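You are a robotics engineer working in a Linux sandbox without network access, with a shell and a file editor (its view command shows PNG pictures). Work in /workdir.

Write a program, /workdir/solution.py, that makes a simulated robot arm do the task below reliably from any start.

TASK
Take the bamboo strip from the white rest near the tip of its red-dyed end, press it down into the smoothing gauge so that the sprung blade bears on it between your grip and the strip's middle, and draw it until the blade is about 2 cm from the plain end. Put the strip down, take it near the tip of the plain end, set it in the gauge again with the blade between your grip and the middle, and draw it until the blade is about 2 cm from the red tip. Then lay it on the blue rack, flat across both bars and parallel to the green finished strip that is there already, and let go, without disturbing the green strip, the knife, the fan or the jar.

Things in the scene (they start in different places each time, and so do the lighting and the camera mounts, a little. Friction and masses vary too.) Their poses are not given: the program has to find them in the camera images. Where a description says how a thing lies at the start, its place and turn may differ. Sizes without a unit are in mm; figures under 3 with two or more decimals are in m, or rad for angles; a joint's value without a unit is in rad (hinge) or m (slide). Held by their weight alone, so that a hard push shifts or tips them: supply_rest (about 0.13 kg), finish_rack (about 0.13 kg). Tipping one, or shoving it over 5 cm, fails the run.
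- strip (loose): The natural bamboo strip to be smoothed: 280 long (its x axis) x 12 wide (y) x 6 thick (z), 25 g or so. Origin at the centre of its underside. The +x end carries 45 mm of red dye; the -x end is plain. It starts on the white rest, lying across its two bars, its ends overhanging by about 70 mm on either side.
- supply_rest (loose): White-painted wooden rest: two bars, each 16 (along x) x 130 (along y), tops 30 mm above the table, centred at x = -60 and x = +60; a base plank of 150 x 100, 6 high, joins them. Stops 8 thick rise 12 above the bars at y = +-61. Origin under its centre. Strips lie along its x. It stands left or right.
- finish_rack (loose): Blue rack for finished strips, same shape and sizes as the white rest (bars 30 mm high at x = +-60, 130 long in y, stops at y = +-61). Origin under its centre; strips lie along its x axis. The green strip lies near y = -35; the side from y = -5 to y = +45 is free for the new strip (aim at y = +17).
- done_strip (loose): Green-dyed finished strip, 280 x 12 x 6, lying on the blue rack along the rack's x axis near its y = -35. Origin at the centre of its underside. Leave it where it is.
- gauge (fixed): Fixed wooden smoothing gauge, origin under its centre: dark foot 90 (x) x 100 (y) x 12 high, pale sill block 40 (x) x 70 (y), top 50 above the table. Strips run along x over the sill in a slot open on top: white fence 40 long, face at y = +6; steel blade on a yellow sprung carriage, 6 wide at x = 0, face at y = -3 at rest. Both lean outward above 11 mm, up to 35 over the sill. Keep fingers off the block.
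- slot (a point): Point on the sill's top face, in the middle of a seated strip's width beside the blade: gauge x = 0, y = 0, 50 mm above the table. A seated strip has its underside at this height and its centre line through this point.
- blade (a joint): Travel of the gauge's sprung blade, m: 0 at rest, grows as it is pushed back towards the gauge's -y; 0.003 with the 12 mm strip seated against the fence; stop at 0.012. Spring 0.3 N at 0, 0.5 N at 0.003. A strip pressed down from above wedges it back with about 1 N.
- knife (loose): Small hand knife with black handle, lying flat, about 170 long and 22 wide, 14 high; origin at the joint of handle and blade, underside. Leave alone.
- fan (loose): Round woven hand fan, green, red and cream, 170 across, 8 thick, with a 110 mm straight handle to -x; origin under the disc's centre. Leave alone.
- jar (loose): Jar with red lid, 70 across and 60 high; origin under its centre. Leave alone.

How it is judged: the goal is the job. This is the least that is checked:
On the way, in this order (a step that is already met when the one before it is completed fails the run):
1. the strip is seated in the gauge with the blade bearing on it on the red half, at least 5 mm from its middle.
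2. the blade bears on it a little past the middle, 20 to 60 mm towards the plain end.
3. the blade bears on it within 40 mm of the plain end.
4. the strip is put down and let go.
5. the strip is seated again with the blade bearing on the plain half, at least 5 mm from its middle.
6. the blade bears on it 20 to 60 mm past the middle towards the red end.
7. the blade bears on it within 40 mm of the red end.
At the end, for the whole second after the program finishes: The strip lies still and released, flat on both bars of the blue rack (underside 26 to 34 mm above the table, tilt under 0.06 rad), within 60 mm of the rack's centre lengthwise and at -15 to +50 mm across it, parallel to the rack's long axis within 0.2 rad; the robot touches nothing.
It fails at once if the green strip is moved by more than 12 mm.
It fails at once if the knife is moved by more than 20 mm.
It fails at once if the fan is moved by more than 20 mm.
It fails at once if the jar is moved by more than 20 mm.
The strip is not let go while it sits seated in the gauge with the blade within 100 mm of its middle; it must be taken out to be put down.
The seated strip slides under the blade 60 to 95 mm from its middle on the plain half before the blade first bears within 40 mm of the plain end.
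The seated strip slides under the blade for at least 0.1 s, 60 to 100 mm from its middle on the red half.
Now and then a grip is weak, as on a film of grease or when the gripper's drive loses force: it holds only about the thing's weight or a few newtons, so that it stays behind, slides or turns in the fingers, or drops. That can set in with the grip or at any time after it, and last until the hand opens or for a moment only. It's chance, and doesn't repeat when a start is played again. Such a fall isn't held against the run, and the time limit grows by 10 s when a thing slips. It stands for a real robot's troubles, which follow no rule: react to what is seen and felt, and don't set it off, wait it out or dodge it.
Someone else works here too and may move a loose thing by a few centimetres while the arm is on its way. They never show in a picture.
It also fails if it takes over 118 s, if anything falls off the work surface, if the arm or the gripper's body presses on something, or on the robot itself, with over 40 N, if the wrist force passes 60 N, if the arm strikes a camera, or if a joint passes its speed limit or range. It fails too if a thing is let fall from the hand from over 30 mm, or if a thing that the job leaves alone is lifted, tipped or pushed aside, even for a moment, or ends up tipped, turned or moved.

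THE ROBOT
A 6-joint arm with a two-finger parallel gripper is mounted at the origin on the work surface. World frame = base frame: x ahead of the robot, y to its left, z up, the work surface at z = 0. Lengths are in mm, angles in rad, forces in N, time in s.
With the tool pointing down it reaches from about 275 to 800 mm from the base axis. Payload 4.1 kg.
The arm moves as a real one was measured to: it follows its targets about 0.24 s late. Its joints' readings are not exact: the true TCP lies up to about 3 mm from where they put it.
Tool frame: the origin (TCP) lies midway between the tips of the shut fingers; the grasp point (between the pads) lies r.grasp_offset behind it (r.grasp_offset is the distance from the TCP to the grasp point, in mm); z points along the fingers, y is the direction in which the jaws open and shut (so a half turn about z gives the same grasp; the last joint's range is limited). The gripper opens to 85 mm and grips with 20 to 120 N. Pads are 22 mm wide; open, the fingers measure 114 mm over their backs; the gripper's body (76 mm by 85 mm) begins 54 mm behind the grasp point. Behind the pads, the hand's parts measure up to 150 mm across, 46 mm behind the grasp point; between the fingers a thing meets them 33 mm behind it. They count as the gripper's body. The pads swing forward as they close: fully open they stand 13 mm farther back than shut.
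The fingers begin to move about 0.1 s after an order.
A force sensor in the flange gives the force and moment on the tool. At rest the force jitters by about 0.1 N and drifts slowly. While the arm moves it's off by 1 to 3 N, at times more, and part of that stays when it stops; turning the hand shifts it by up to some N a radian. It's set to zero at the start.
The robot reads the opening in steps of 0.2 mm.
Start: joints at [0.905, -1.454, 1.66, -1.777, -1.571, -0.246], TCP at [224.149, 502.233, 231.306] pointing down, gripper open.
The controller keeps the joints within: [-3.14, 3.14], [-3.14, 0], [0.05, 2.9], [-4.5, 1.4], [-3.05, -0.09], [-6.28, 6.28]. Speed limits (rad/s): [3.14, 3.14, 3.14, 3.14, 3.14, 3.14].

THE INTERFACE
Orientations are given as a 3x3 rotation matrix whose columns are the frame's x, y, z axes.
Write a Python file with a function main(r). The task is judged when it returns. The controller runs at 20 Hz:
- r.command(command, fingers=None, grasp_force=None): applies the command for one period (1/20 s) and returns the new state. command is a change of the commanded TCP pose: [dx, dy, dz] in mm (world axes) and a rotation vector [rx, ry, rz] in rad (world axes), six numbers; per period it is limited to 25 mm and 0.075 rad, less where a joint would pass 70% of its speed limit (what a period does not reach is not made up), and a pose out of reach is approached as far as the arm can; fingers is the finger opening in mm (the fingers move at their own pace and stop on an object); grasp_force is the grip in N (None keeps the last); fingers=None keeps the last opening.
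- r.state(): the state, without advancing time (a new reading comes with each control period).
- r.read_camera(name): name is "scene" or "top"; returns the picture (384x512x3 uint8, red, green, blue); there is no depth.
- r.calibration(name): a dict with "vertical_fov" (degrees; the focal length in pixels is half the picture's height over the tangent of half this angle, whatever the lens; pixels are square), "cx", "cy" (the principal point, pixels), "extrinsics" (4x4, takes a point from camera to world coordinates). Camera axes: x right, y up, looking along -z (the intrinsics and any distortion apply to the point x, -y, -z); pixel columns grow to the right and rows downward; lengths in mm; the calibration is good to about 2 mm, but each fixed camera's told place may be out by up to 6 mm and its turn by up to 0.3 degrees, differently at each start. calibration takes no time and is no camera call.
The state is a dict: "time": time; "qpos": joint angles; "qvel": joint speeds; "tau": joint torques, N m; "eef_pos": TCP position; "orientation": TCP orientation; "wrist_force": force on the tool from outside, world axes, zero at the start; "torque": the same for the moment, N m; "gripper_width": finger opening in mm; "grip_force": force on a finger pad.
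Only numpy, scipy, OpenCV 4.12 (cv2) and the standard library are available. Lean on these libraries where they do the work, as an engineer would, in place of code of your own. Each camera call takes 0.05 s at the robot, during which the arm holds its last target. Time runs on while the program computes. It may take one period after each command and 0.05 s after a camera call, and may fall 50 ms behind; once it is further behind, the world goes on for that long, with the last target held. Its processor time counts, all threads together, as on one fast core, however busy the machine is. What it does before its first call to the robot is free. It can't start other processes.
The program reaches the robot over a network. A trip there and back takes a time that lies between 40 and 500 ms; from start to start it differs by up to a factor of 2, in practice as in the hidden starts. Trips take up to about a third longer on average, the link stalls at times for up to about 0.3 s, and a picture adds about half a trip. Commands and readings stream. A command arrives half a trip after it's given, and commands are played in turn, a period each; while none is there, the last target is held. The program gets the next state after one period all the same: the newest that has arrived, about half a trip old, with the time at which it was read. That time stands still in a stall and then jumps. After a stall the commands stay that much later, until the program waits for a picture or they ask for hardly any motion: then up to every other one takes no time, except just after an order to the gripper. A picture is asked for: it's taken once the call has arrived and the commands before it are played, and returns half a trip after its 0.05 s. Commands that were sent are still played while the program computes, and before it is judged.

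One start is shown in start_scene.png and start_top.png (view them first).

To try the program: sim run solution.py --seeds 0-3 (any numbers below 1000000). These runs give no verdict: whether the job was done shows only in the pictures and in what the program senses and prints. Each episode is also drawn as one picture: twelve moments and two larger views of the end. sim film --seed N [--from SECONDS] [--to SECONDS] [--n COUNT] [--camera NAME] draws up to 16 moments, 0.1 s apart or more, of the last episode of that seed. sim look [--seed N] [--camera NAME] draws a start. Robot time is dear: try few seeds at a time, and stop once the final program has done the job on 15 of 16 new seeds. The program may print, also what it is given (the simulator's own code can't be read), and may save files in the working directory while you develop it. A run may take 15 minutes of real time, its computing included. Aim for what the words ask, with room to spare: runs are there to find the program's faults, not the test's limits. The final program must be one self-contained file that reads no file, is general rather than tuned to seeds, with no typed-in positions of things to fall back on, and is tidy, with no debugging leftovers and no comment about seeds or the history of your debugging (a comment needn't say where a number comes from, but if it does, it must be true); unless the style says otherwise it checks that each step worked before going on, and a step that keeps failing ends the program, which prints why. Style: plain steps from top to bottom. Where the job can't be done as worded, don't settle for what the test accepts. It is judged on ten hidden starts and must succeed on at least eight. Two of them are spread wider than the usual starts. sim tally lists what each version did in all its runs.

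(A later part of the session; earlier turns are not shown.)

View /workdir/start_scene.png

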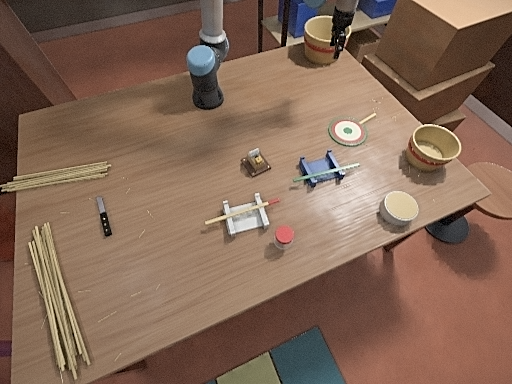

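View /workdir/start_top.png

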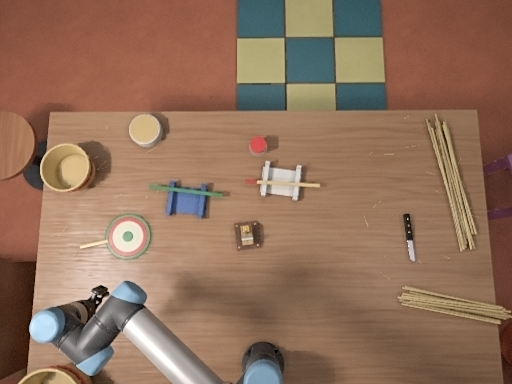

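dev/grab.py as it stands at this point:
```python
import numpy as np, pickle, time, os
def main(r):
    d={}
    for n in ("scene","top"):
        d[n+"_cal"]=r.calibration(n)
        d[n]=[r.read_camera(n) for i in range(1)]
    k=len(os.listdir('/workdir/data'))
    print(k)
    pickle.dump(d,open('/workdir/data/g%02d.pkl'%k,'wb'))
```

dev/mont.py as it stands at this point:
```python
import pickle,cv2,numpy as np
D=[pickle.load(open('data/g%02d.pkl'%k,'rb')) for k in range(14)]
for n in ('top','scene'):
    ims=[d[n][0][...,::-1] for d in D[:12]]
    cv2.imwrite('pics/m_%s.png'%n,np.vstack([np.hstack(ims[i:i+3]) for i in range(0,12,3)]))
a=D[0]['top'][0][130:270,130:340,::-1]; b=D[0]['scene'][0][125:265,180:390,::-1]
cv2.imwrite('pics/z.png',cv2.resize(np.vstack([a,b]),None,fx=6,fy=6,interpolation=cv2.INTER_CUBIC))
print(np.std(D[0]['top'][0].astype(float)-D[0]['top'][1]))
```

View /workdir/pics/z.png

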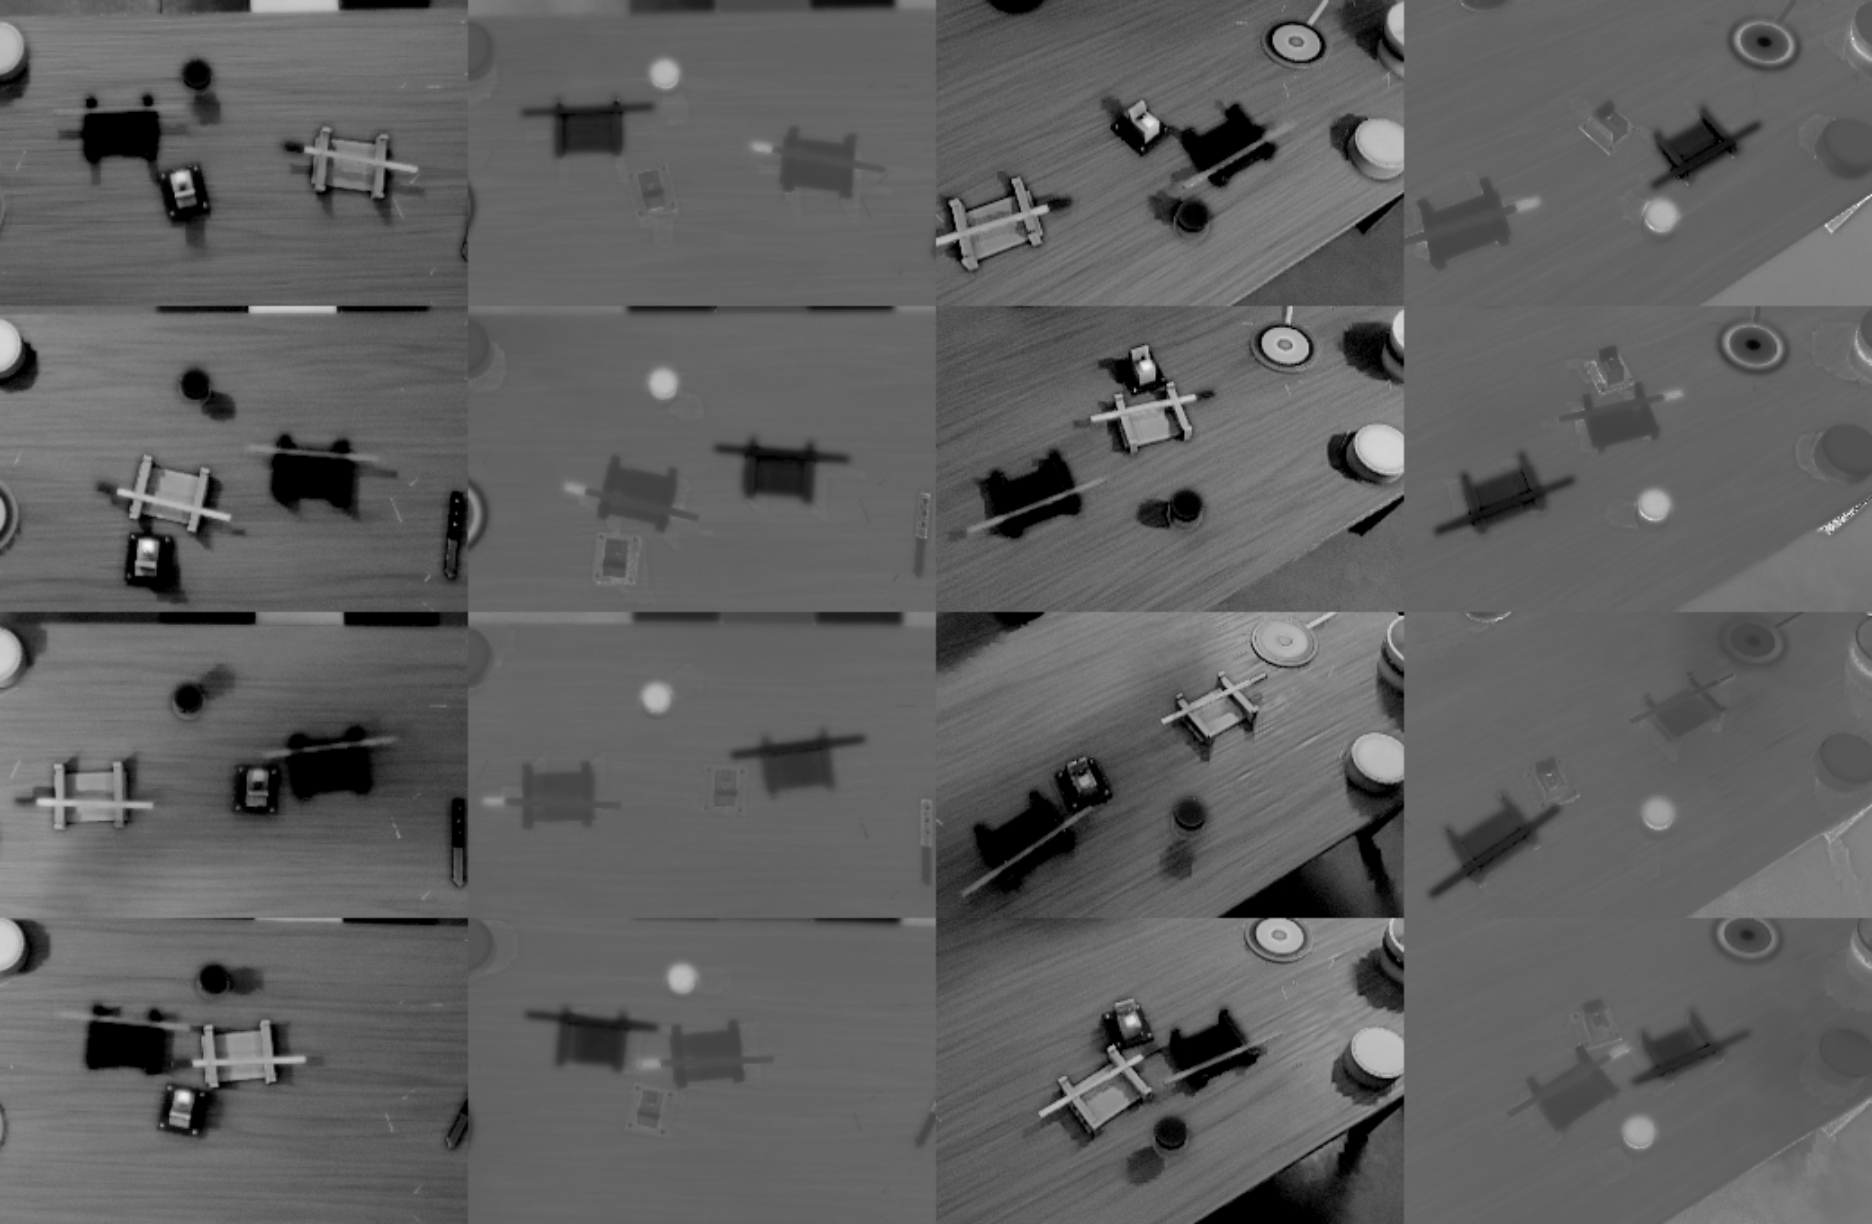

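```bash
cd /workdir; python3 - <<'E'
s=open('dev/vis.py').read()
s=s[:s.index("ALONG =")]
s+='''
ALONG = np.arange(-220, 221, 2.0)
def trace(cam, hue, ends, reach):
    mid, axis = ends.mean(0), (ends[1] - ends[0]) / 280
    side = np.cross(axis, cam.pos - mid); side /= np.linalg.norm(side)
    across = np.arange(-reach - 12, reach + 13.0)
    band = cv2.blur(sample(hue, cam.project(mid + ALONG[:, None, None] * axis + across[:, None] * side)),(3,3))
    ridge = np.clip(np.minimum(band[:, 12:-12] - band[:, :-24], band[:, 12:-12] - band[:, 24:]) / 0.3, 0, 1)
    s=np.arange(-160,161,2.0)
    kp=np.where((s>-140)&(s<95),1,-1.0)[:,None]; kr=np.where((s>95)&(s<140),2,-0.0)[:,None]
    best=(-1e9,)
    for slope in np.arange(-reach,reach+1,2)/140:
        M=np.array([[1,2*slope,ALONG[0]*slope],[0,1,0]])
        w=cv2.warpAffine(ridge,M,ridge.shape[1::-1],flags=cv2.INTER_LINEAR|cv2.WARP_INVERSE_MAP)
        sc=cv2.matchTemplate(w,np.dstack([kp,kr]).astype(np.float32),cv2.TM_CCORR)
        _,v,_,(j,i)=cv2.minMaxLoc(sc)
        if v>best[0]: best=(v,slope,ALONG[i+80],across[12+j])
    v,slope,s0,t0=best
    ss=s0+np.array([-140,140.])
    return v/162, mid+ss[:,None]*axis+(t0+slope*ss)[:,None]*side
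'''
open('dev/vis.py','w').write(s)
E
cat > dev/exp1_body.py <<'E'
import pickle,os
def tool(yaw):
    return rot_z(yaw)@np.diag([1,-1,-1.])
def main(r):
    LOG=[];PIC=[]
    C={n:Camera(r.calibration(n)) for n in('top','scene')}
    s=r.state(); cur=dict(p=s['eef_pos'].copy(),yaw=np.arctan2(s['orientation'][1,0],s['orientation'][0,0]),tag='')
    def cmd(d,**k):
        s=r.command(d,**k); LOG.append((cur['tag'],cur['p'].copy(),s)); return s
    def wait(t,**k):
        for i in range(int(t*20)): s=cmd(np.zeros(6),**k)
        return s
    def go(p,yaw=None,v=250,tag='',**k):
        cur['tag']=tag
        yaw=cur['yaw'] if yaw is None else yaw
        d=np.array(p)-cur['p'];dy=yaw-cur['yaw']
        n=int(max(np.linalg.norm(d)/v*1.5,abs(dy)/0.9*1.5,.3)*20)+1
        u=np.linspace(0,1,n+1);u=np.diff(3*u**2-2*u**3)
        for x in u:
            cur['p']=cur['p']+d*x; cmd(np.r_[d*x,0,0,dy*x],**k)
        cur['yaw']=yaw
    def pic(tag):
        im={n:r.read_camera(n) for n in C}; PIC.append((tag,im,r.state(),cur['p'].copy(),cur['yaw'])); return im
    im=pic('start')
    G=fit(C['top'],im['top'],GAUGE,search(C['top'],im['top'],GAUGE,30,64)[0][1:],10)[0]
    G2=fit(C['scene'],im['scene'],GAUGE,G,15)[0]
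    R=fit(C['top'],im['top'],REST,search(C['top'],im['top'],REST,20,100)[0][1:],10)[0]
    C['scene'].pos[:2]+=(G-G2)[:2]; off=np.r_[(G2-G)[:2]/2,0]
    def lying(im,e):
        q,e=trace(C['top'],hues(im['top']),e,50)
        return q,np.array([C['top'].at_height(C['top'].project(p),35) for p in e])
    e=to_world(R,[[-140,0,35],[140,0,35]])
    q,e=max([lying(im,e),lying(im,e[::-1])],key=lambda a:a[0]); print(G,G2,R,q,e)
    a=(e[1]-e[0]);a/=np.linalg.norm(a);yaw=np.arctan2(a[1],a[0])
    g=e.mean(0)+120*a+off
    go([g[0],g[1],110],yaw,tag='hover',fingers=44,grasp_force=80);wait(.5);im=pic('hover')
    go([g[0],g[1],27],v=120,tag='down');wait(.5);pic('down')
    cur['tag']='close';s=wait(1.2,fingers=0);print(s['gripper_width'],s['grip_force']);pic('closed')
    go([g[0],g[1],100],v=120,tag='lift');wait(.5);pic('lifted')
    ga=rot_z(G[2])[:,0];gy=rot_z(G[2])[:,1]
    p=np.r_[G[:2],95]+70*ga+off
    go(p,G[2],tag='carry');wait(.8);im=pic('above')
    mid=p-off-120*ga+[0,0,8];e=np.array([mid-140*ga,mid+140*ga])
    for n in C:
        q,e2=trace(C[n],hues(im[n]),e,20);print(n,q,(e2-e)@rot_z(G[2]))
        if n=='scene': lat=((e2-e)@gy).mean()/0.75
    q,e2=trace(C['top'],hues(im['top']),e,20)
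    if q>.4: lat=((e2-e)@gy).mean()
    p=p-(lat+2)*gy
    go(p,tag='align');wait(.5);pic('aligned')
    p[2]=52;go(p,v=40,tag='insert');wait(1);pic('inserted')
    for i in range(7):
        p[2]-=1;go(p,tag='z%d'%i);wait(.7)
    p[2]=47.5;go(p,tag='up');wait(.7);pic('seated')
    for i in range(5):
        p+=gy;go(p,tag='y%d'%i);wait(.7)
    p-=3*gy;go(p,tag='back');wait(.7)
    p+=170*ga;go(p,v=60,tag='draw');wait(.7);pic('drawn')
    p[2]=100;go(p,tag='out',v=100);wait(.5);pic('out')
    go([g[0],g[1],100],yaw,tag='return');wait(.5);pic('return')
    go([g[0],g[1],27],v=80,tag='put');wait(.5);wait(.8,fingers=40)
    go([g[0],g[1],110],v=120,tag='leave')
    g=g-240*a
    go([g[0],g[1],110],tag='other');wait(.5);pic('other')
    go([g[0],g[1],27],v=120,tag='down');wait(.5);wait(1,fingers=0)
    go([g[0],g[1],100],v=120,tag='lift');wait(.5);pic('lifted2')
    p=np.r_[G[:2],95]-70*ga+off
    go(p,G[2],tag='carry');wait(.8);im=pic('above2')
    p-=170*ga;go(p,tag='x');wait(.5);pic('far2')
    k=len([f for f in os.listdir('/workdir/data') if f[0]=='e'])
    pickle.dump(dict(log=LOG,pic=PIC,G=G,cal={n:r.calibration(n) for n in C}),open('/workdir/data/e%02d.pkl'%k,'wb'))
E
cat dev/vis.py dev/exp1_body.py > dev/exp1.py; sim run dev/exp1.py --seeds 1
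```

```text
seed 1: ran (66.45 s, 0.77 s of it while the program computed)
  peaks (forces smoothed over 0.04 s; joint_speed as a share of its limit): {'wrist_N': 0.79, 'joint_speed': 0.19}
  printed:
    [548.22021235  66.834856     1.79831519] [554.9166133   55.73182161   1.80322479] [ 597.21710415 -280.77213008    1.42786868] 0.6630765655894338 [[ 580.07180708 -415.81833414   35.        ]
     [ 636.06975989 -141.1569773    35.        ]]
    12.005999999999998 0.6160561367869377
    top 0.10550162232952354 [[44.         19.57749152 -2.54994782]
     [44.         11.6444993  -1.51668387]]
    scene 0.20909916913067852 [[ 18.         -14.16298505  -7.92315499]
     [ 18.          -3.69035526  -2.06448405]]
seed 1 drawn, picture: /workdir/pics/film_15_1.png
1 run
```

View /workdir/pics/film_15_1.png

```bash
cd /workdir; cat > dev/show.py <<'E'
import pickle,sys,cv2,numpy as np
d=pickle.load(open(sys.argv[1],'rb'))
want=sys.argv[2:]
T=[]
for tag,im,*_ in d['pic']:
    if want and tag not in want: continue
    a=np.hstack([im['top'][110:300,110:400],im['scene'][90:280,100:400]])[...,::-1].copy()
    a=cv2.resize(a,None,fx=1.6,fy=1.6,interpolation=cv2.INTER_CUBIC)
    cv2.putText(a,tag,(5,20),0,.7,(255,255,255),2);T.append(a)
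if len(T)%2:T.append(T[0]*0)
cv2.imwrite('pics/z.png',np.vstack([np.hstack(T[i:i+2]) for i in range(0,len(T),2)]))
E
python3 dev/show.py data/e00.pkl hover closed lifted above seated drawn return other lifted2 above2 far2; python3 -c "import matplotlib"; cat > dev/pl.py <<'E'
import pickle,sys,numpy as np,itertools
np.set_printoptions(precision=2,suppress=True,linewidth=200)
d=pickle.load(open(sys.argv[1],'rb'))
for tag,g in itertools.groupby(d['log'],key=lambda a:a[0]):
    g=list(g);s=g[-1][2]
    F=np.array([x[2]['wrist_force'] for x in g]);T=np.array([x[2]['torque'] for x in g])
    print('%-7s %.1f'%(tag,s['time']),s['eef_pos']-g[-1][1],'F',F[-5:].mean(0),np.ptp(F,axis=0),'T',T[-5:].mean(0)*1000,np.ptp(T,axis=0)*1000,'%.1f %.1f'%(s['gripper_width'],s['grip_force']))
print([(round(x[2]['gripper_width'],1),round(x[2]['grip_force'],1)) for x in d['log'] if x[0]=='close'])
E
python3 dev/pl.py data/e00.pkl
```

View /workdir/pics/z.png

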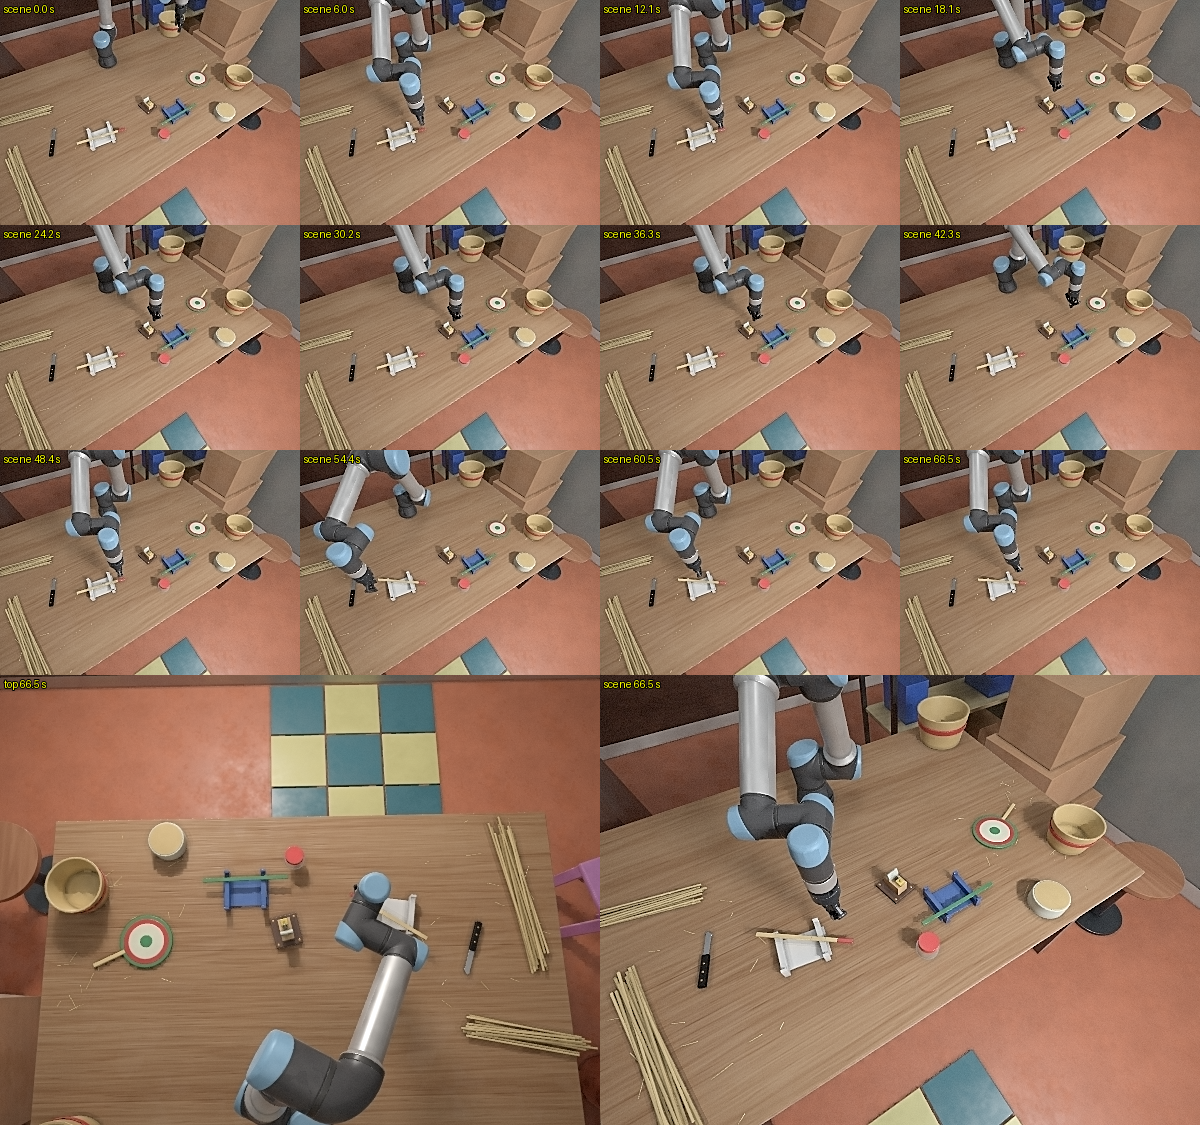

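```text
hover   6.5 [-0.39  0.64  0.11] F [ 0.18  1.47 -0.18] [3.53 2.52 2.92] T [ -8.   -19.08  12.58] [66.09 68.45 33.92] 44.0 0.0
down    8.6 [-0.02  0.01  1.28] F [0.88 1.39 0.14] [1.97 2.14 2.35] T [  4.09 -18.34   0.28] [15.75 18.72 28.88] 44.0 0.0
close   10.4 [0.01 0.01 0.02] F [0.56 1.3  0.48] [0.91 0.51 1.83] T [ -0.96 -35.01   7.94] [ 35.87 114.31  59.01] 12.0 0.6
lift    12.5 [ 0.06 -0.03 -1.25] F [0.94 0.94 0.47] [1.53 1.61 2.45] T [  3.91 -16.17  -5.26] [21.1  33.   21.36] 0.0 0.0
carry   15.8 [ 0.06 -0.15  0.01] F [ 1.78  2.44 -0.52] [2.65 3.46 2.86] T [  7.64 -12.28 -29.41] [137.56  47.29  49.48] 0.0 0.0
align   17.3 [0.66 0.16 0.02] F [1.86 3.31 0.14] [1.26 1.57 1.31] T [ 19.06  -7.23 -31.16] [26.9  37.54 21.45] 0.0 0.0
insert  20.6 [-0.01  0.01  0.01] F [ 1.8   2.45 -0.32] [1.93 1.61 1.56] T [  3.63 -19.95 -24.39] [24.63 19.51 33.24] 0.0 0.0
z0      22.3 [ 0.01 -0.    0.03] F [ 1.76  2.49 -0.09] [0.74 0.72 0.68] T [ 11.56 -13.61 -23.25] [12.89 15.37 14.06] 0.0 0.0
z1      23.3 [ 0.01 -0.01  0.03] F [1.85 2.93 0.54] [0.95 0.9  0.83] T [ 22.57 -18.63 -28.86] [19.2  12.02 11.6 ] 0.0 0.0
z2      24.4 [ 0.   -0.01  0.02] F [1.78 2.95 0.28] [0.63 0.92 0.88] T [ 22.3  -16.58 -28.69] [15.03 18.98 12.64] 0.0 0.0
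z3      25.4 [0.   0.01 0.03] F [2.26 3.16 0.39] [1.03 0.72 0.86] T [ 22.69 -19.67 -35.04] [15.91 17.3  16.2 ] 0.0 0.0
z4      26.5 [ 0.02 -0.    0.03] F [2.31 2.95 0.05] [0.61 0.88 0.85] T [ 15.43 -22.31 -35.63] [16.85  8.82 14.76] 0.0 0.0
z5      27.5 [-0.    0.    0.02] F [ 2.19  2.95 -0.32] [0.66 0.78 0.78] T [ 10.64 -20.58 -32.36] [14.92 10.68 16.08] 0.0 0.0
z6      28.6 [ 0.   -0.01  0.03] F [ 2.72  2.36 -0.34] [1.08 0.89 0.82] T [  8.47 -20.44 -40.23] [11.06 12.41 18.22] 0.0 0.0
up      29.6 [ 0.01 -0.   -0.03] F [ 2.41  2.84 -0.2 ] [0.98 1.29 0.62] T [ 13.07 -19.46 -35.49] [13.34 16.32 21.62] 0.0 0.0
y0      31.3 [ 0.01 -0.    0.01] F [ 2.53  3.12 -0.13] [0.71 0.71 1.06] T [ 10.21 -19.34 -40.86] [16.86 12.92 11.58] 0.0 0.0
y1      32.4 [0.03 0.   0.02] F [ 1.93  3.08 -0.18] [0.82 0.59 0.72] T [ 11.77 -15.44 -29.52] [12.93 16.41 23.96] 0.0 0.0
y2      33.4 [ 0.02 -0.    0.02] F [1.57 2.91 0.13] [0.7  0.67 0.76] T [ 17.84 -17.45 -22.75] [12.97 12.88 11.94] 0.0 0.0
y3      34.5 [ 0.01 -0.    0.01] F [1.76 2.72 0.07] [0.68 0.75 0.66] T [ 16.61 -17.43 -29.91] [14.21 13.78 14.73] 0.0 0.0
y4      35.5 [ 0.01  0.   -0.  ] F [1.76 2.79 0.51] [0.43 0.59 0.63] T [ 23.   -17.97 -25.56] [14.41 22.62 10.  ] 0.0 0.0
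back    36.5 [-0.05 -0.02  0.  ] F [1.24 2.84 0.37] [0.88 0.88 0.68] T [ 20.03 -15.34 -17.7 ] [12.24 20.91 19.24] 0.0 0.0
draw    41.5 [ 0.11 -0.42  0.02] F [1.64 2.8  1.02] [2.03 1.89 1.93] T [ 30.13 -10.1  -24.95] [68.34 22.86 31.91] 0.0 0.0
out     43.5 [ 0.07  0.01 -1.21] F [2.05 2.89 0.11] [1.41 2.59 2.09] T [ 10.73 -15.35 -34.26] [32.64 12.09 29.91] 0.0 0.0
return  47.5 [-0.36  1.16 -0.01] F [0.7  0.67 0.3 ] [3.15 3.67 2.08] T [-28.95 -23.09  -1.61] [118.85  41.11  60.7 ] 0.0 0.0
put     50.8 [0.03 0.   0.04] F [0.71 0.64 1.5 ] [1.49 2.12 2.32] T [ 31.71 -48.28  -3.94] [102.29  52.73  26.34] 40.0 0.2
leave   51.9 [  0.22  -0.12 -30.52] F [ 1.1   1.23 -0.07] [1.2  2.08 2.98] T [  1.88 -17.39  -3.95] [64.71 53.17 13.64] 40.0 0.0
other   53.8 [ 0.61  2.74 -0.02] F [0.71 0.65 0.19] [2.18 2.93 1.92] T [-42.8   -6.81  -2.08] [166.96  43.03  27.32] 40.0 0.0
down    57.0 [-0.    0.01  0.  ] F [0.97 1.68 0.35] [1.47 1.61 1.52] T [  8.61 -22.82  -4.13] [21.94 17.85 21.87] 0.0 0.0
lift    58.5 [ 0.04 -0.05 -1.18] F [ 0.88  1.6  -0.19] [1.73 1.74 1.72] T [ -5.81 -13.17  -1.31] [33.04 17.83 32.44] 0.0 0.0
carry   62.2 [ 0.01 -0.21  0.01] F [2.16 2.38 0.37] [2.79 3.54 2.33] T [ 22.56 -21.07 -29.78] [138.84  23.42  41.55] 0.0 0.0
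x       64.4 [-0.62  2.97 -0.02] F [1.95 2.37 0.92] [1.89 2.63 2.16] T [-28.04 -32.43 -28.83] [175.85  41.6   26.67] 0.0 0.0
[(44.0, 0.0), (44.0, 0.0), (44.0, 0.0), (44.0, 0.0), (44.0, 0.0), (41.6, 0.0), (35.7, 0.0), (25.8, 0.0), (18.3, 0.0), (12.0, 2.5), (9.2, 78.2), (9.2, 78.2), (9.2, 78.2), (9.2, 77.8), (9.7, 65.8), (11.8, 3.5), (12.0, 0.9), (12.0, 0.7), (12.0, 0.7), (12.0, 0.6), (12.0, 0.6), (12.0, 0.6), (12.0, 0.6), (12.0, 0.6)]
Traceback (most recent call last):
  File "<string>", line 1, in <module>
    import matplotlib
ModuleNotFoundError: No module named 'matplotlib'
```

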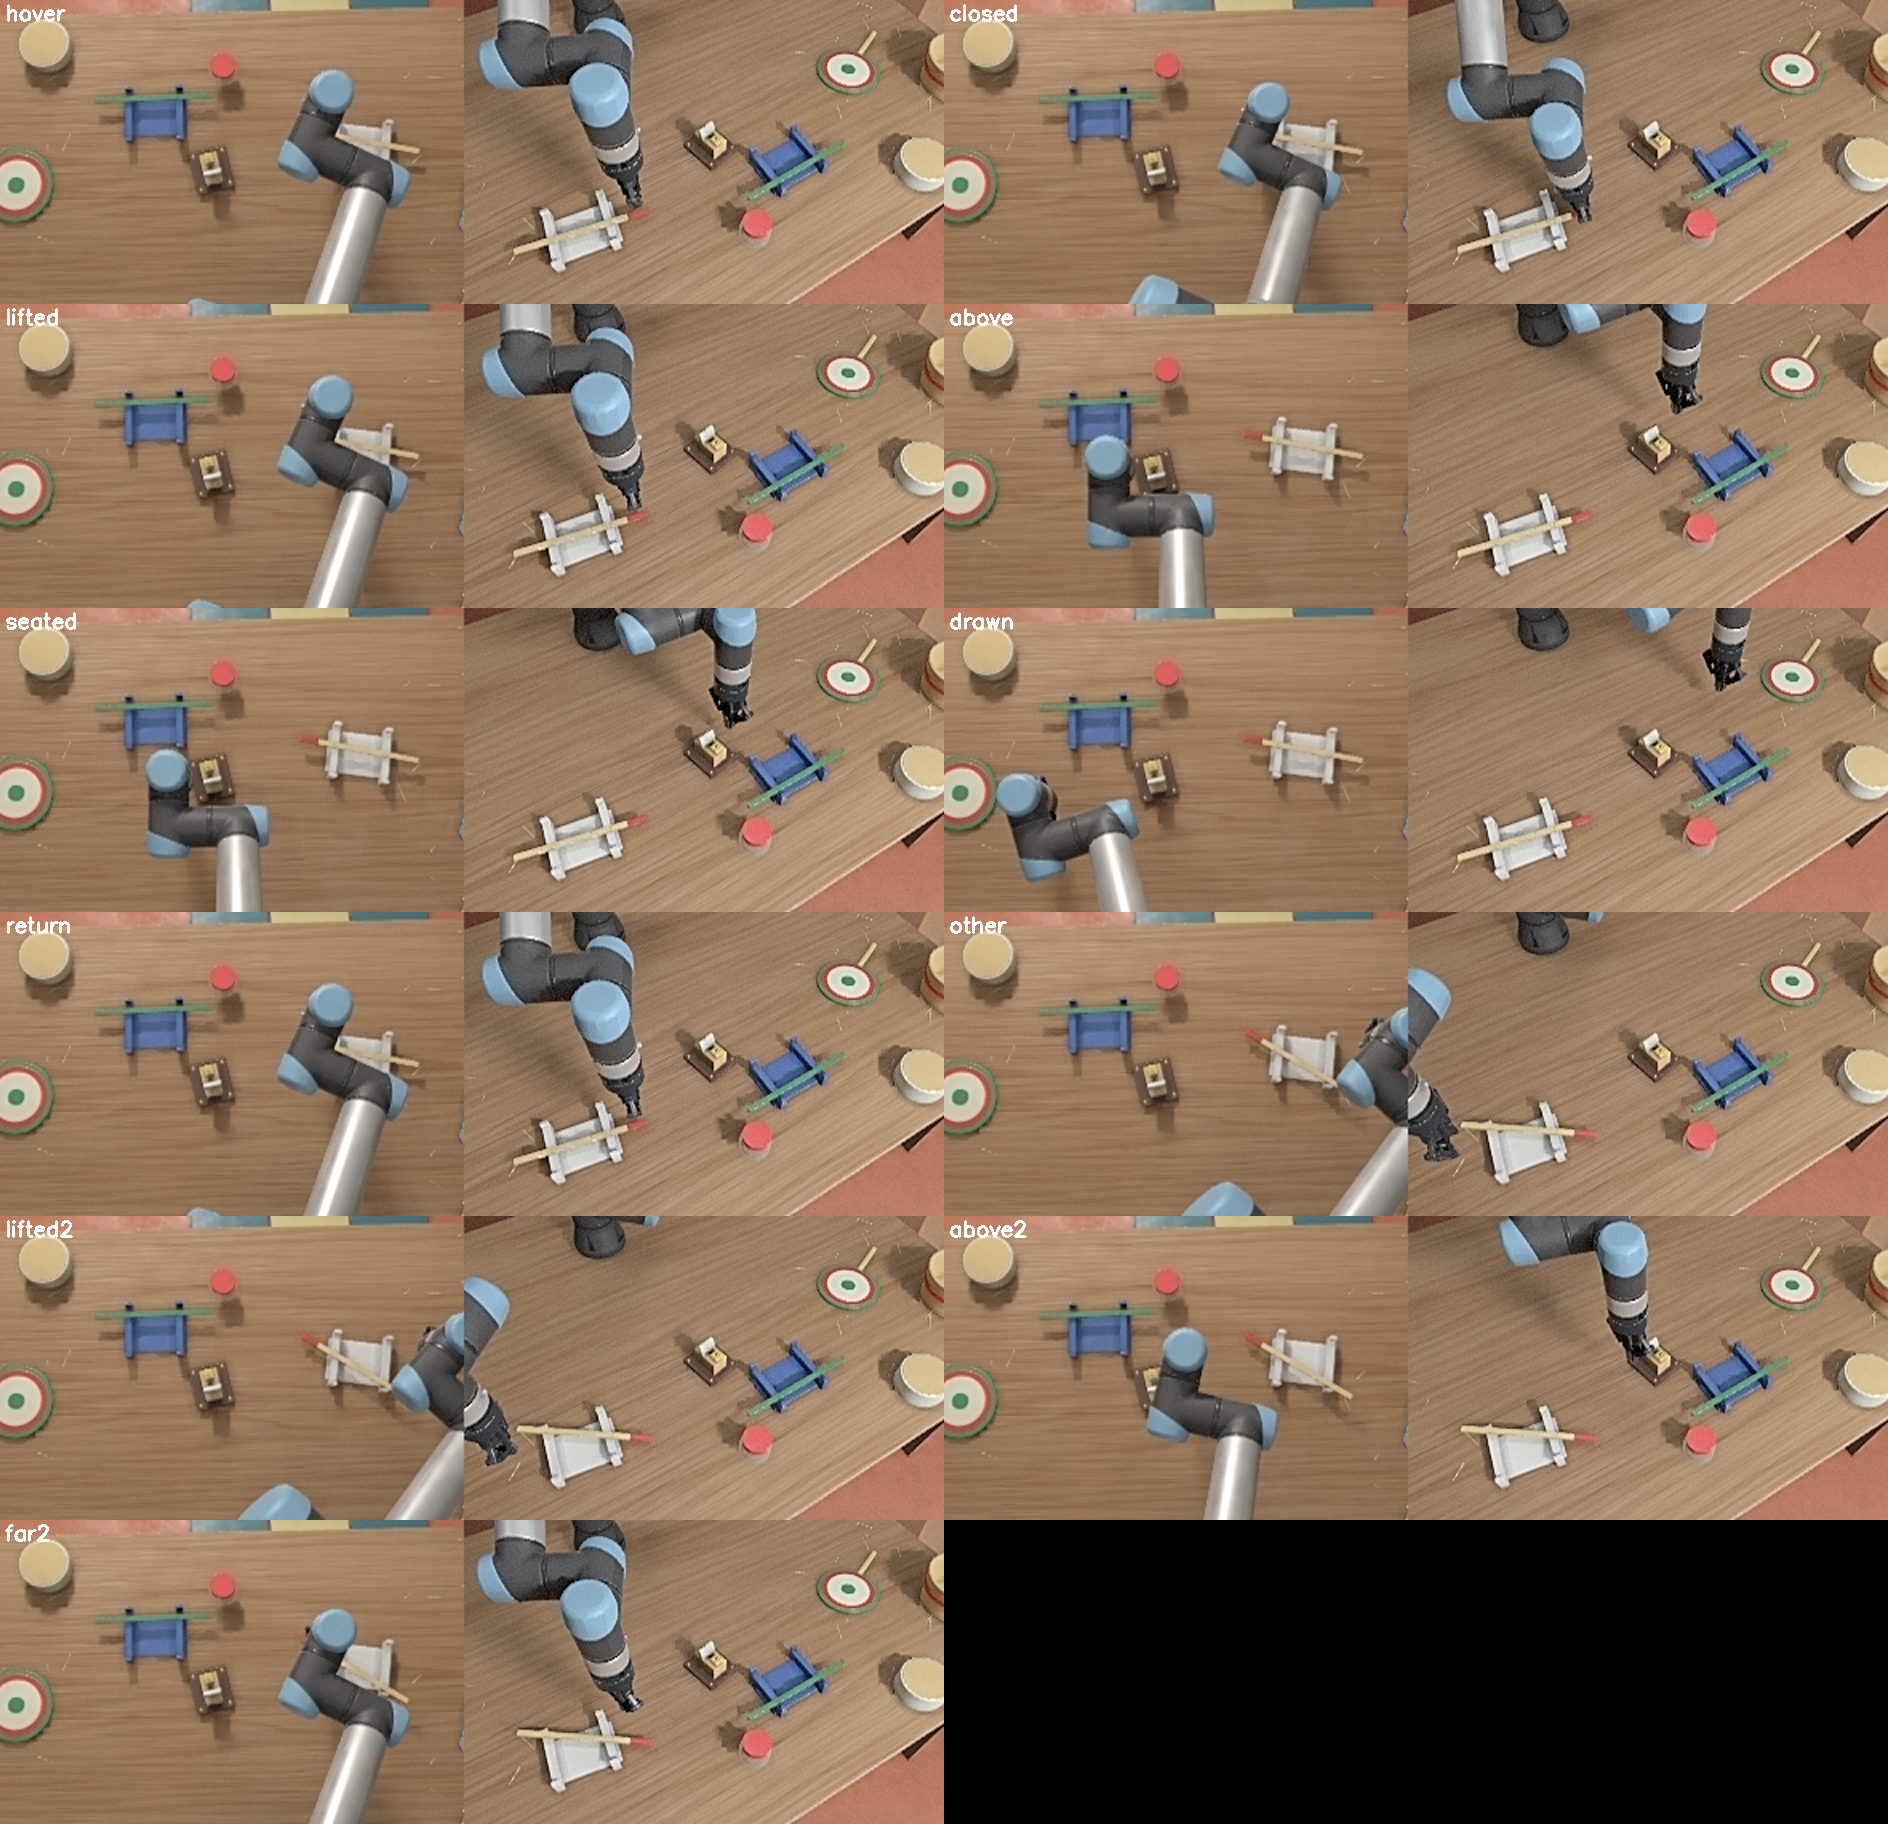

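```bash
cd /workdir; python3 - <<'E'
s=open('dev/exp1_body.py').read()
s=s.replace("pic('closed')\n","pic('closed')\n    if r.state()['grip_force']<30: wait(.8,fingers=40);wait(1.2,fingers=0)\n")
s=s.replace("wait(.5);pic('lifted')\n","wait(.5);pic('lifted')\n    assert r.state()['grip_force']>30\n")
open('dev/exp1_body.py','w').write(s)
E
cat dev/vis.py dev/exp1_body.py > dev/exp1.py; sim run dev/exp1.py --seeds 3; python3 dev/show.py data/e01.pkl hover closed lifted above seated drawn return other lifted2 above2 far2; python3 dev/pl.py data/e01.pkl
```

View /workdir/pics/z.png

```text
seed 3: ran (68.66 s, 1.06 s of it while the program computed)
  peaks (forces smoothed over 0.04 s; joint_speed as a share of its limit): {'wrist_N': 11.51, 'joint_speed': 0.19}
  printed:
    [492.49777004   9.35241165   1.62708827] [493.36000638  11.52736407   1.62860515] [ 673.78361674 -256.9128264     4.61706544] 0.651394408426167 [[ 645.32126958 -394.01035243   35.        ]
     [ 680.01053    -116.76329105   35.        ]]
    9.222 78.18183660507202
    top 0.5108251218442563 [[-12.          -0.99783739   0.06573085]
     [-12.          -0.99783739   0.06573085]]
    scene 0.38531531816647374 [[ 1.06773274e-14  2.43065439e+00  1.75838541e+00]
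     [-7.28193708e-15 -4.05109064e+00 -2.93064235e+00]]
seed 3 drawn, picture: /workdir/pics/film_16_3.png
1 run
hover   6.8 [-0.84  1.17  0.2 ] F [-0.42  0.22 -0.1 ] [3.13 2.51 3.  ] T [-23.33 -15.09   4.85] [61.68 56.55 21.08] 44.0 0.0
down    9.2 [-0.02  0.02  2.47] F [-0.33  0.06 -1.21] [1.87 2.26 1.39] T [-11.97  -2.92   4.81] [25.3  26.27 16.28] 44.0 0.0
close   11.2 [ 0.05 -0.03  0.09] F [-1.12  0.1   0.27] [0.92 0.92 1.6 ] T [-10.33  63.09  -5.36] [32.34 73.48 21.36] 9.2 78.2
lift    13.4 [ 0.08 -0.02 -2.04] F [-0.58 -0.14 -1.26] [1.71 1.27 3.22] T [21.79 -1.06  3.64] [79.84 79.84 20.93] 9.2 78.2
carry   16.8 [ 0.66 -0.68  0.02] F [-1.16 -0.11 -1.72] [3.51 1.89 3.05] T [42.38 28.26  7.62] [190.88 145.78  25.13] 9.2 78.2
align   18.5 [-0.11 -0.   -0.02] F [-0.4  -0.51 -1.03] [1.21 0.91 0.75] T [25.01 -3.45  3.85] [14.24 21.89 13.33] 9.2 78.2
insert  21.9 [-0.08  0.01 -0.05] F [-1.13 -0.45 -0.34] [2.34 2.36 7.47] T [ 15.85 177.37 -45.01] [166.42 218.01  63.29] 9.2 78.3
z0      23.7 [-0.07  0.01 -0.03] F [-0.71 -0.12 -0.66] [0.97 0.87 0.96] T [ 18.48 162.03 -42.76] [13.93 28.   10.9 ] 9.2 78.3
z1      24.8 [-0.07  0.   -0.04] F [-1.05  0.16 -0.52] [1.03 0.59 0.82] T [ 20.51 161.6  -38.57] [17.03 24.2  13.18] 9.2 78.3
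z2      25.8 [-0.07  0.   -0.02] F [-1.21  0.11 -0.6 ] [0.91 0.7  0.77] T [ 18.58 159.29 -39.16] [13.29 24.64 11.93] 9.2 78.3
z3      26.9 [-0.07  0.   -0.04] F [-0.92  0.18 -0.85] [0.65 0.77 0.67] T [ 17.05 158.02 -36.71] [17.38 27.79 13.79] 9.2 78.3
z4      27.9 [-0.07  0.01 -0.03] F [-1.35 -0.23 -1.31] [0.97 0.9  1.23] T [ 10.42 160.44 -34.65] [21.07 17.27 12.09] 9.2 78.3
z5      29.0 [-0.03 -0.01  0.03] F [-1.56  0.13  0.21] [0.58 1.   1.95] T [ -0.39 283.08 -61.57] [ 20.81 128.84  35.93] 9.2 78.5
z6      30.0 [ 0.11 -0.01  0.23] F [-1.63  0.86  3.77] [0.71 1.07 3.73] T [ -6.74 435.61 -91.27] [ 13.04 169.08  38.12] 9.2 78.8
up      31.1 [-0.08  0.01 -0.13] F [-1.    0.36 -0.71] [1.37 1.08 5.46] T [ 38.39 154.49 -34.19] [ 97.6  328.28  73.54] 9.2 78.3
y0      32.9 [-0.04  0.   -0.05] F [-1.39 -0.2  -0.7 ] [0.95 0.95 0.71] T [  7.28 139.05 -29.51] [44.7  23.77 14.54] 9.2 78.3
y1      34.0 [-0.02  0.02 -0.05] F [-1.03  0.22 -1.2 ] [0.82 0.78 0.97] T [ 38.04  83.04 -16.55] [38.54 99.25 26.81] 9.2 78.3
y2      35.0 [0.34 0.07 0.14] F [ 3.07  0.88 -2.23] [4.36 1.19 1.68] T [ 252.15 -932.42  163.71] [219.21 995.32 182.49] 9.2 78.2
y3      36.1 [0.68 0.13 0.31] F [ 7.3   1.37 -2.71] [4.83 1.05 0.98] T [  483.45 -1927.23   342.49] [231.76 990.2  182.58] 9.2 78.3
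y4      37.1 [1.04 0.17 0.52] F [10.82  2.01 -3.56] [4.08 1.06 1.  ] T [  696.46 -2882.69   526.16] [203.16 952.36 182.8 ] 9.2 78.6
back    38.2 [-0.15 -0.   -0.04] F [-1.2  0.1 -1.3] [12.97  2.46  2.43] T [48.1  23.1  -5.33] [ 686.09 3067.62  564.8 ] 9.2 78.6
draw    43.2 [ 0.06 -0.12  0.  ] F [-0.14 -0.62 -1.61] [2.94 2.99 2.08] T [ -60.17 -154.31  126.98] [109.44 334.82 171.45] 9.2 78.6
out     45.3 [ 0.08  0.02 -1.72] F [-0.31 -0.19 -1.46] [2.14 2.02 2.31] T [23.75  6.92  4.68] [388.09 178.87 131.96] 9.2 78.6
return  49.2 [-1.11  2.14 -0.09] F [ 0.23 -0.54 -1.39] [2.2  2.6  2.93] T [ -5.55 -31.07   0.87] [92.24 74.38 16.31] 9.2 78.6
put     52.6 [-0.   -0.01 -0.02] F [-0.39  0.13 -0.76] [1.28 1.37 2.11] T [-7.69 -4.    3.74] [61.21 73.94 25.2 ] 40.0 0.0
leave   53.7 [  0.18  -0.07 -41.48] F [-0.11 -0.31 -1.16] [1.42 1.45 1.52] T [-13.88  -2.07   2.63] [25.45 12.17 13.55] 40.0 0.0
other   55.6 [ 0.55  3.87 -0.05] F [-0.67 -0.2  -0.58] [1.9  2.53 2.15] T [-71.23  11.5    5.07] [167.2   38.46  20.8 ] 40.0 0.0
down    58.9 [ 0.05 -0.01  0.1 ] F [-0.85 -0.03  0.79] [1.66 1.82 2.79] T [60.97 20.66 11.55] [94.4  42.82 20.95] 9.2 78.2
lift    60.4 [ 0.09 -0.07 -2.62] F [-0.75 -0.2  -1.58] [1.19 1.77 3.09] T [-59.91   4.47   2.61] [137.93  72.56  26.44] 9.0 78.2
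carry   64.1 [ 0.29 -0.55  0.  ] F [-0.42 -0.16 -1.84] [2.13 2.69 2.89] T [-44.79   4.31   3.  ] [129.45  65.41  25.53] 9.0 78.2
x       66.4 [-0.18  5.65 -0.04] F [-1.05  0.35 -0.98] [2.8  2.09 2.4 ] T [-46.57 141.82 119.68] [109.96 158.49 123.75] 9.0 78.3
[(44.0, 0.0), (44.0, 0.0), (44.0, 0.0), (44.0, 0.0), (44.0, 0.0), (44.0, 0.0), (44.0, 0.0), (35.7, 0.0), (29.4, 0.0), (21.9, 0.0), (14.4, 0.0), (9.2, 78.9), (9.2, 78.2), (9.2, 78.2), (9.2, 78.2), (9.2, 78.2), (9.2, 78.2), (9.2, 78.2), (9.2, 78.2), (9.2, 78.2), (9.2, 78.2), (9.2, 78.2), (9.2, 78.2), (9.2, 78.2)]
```

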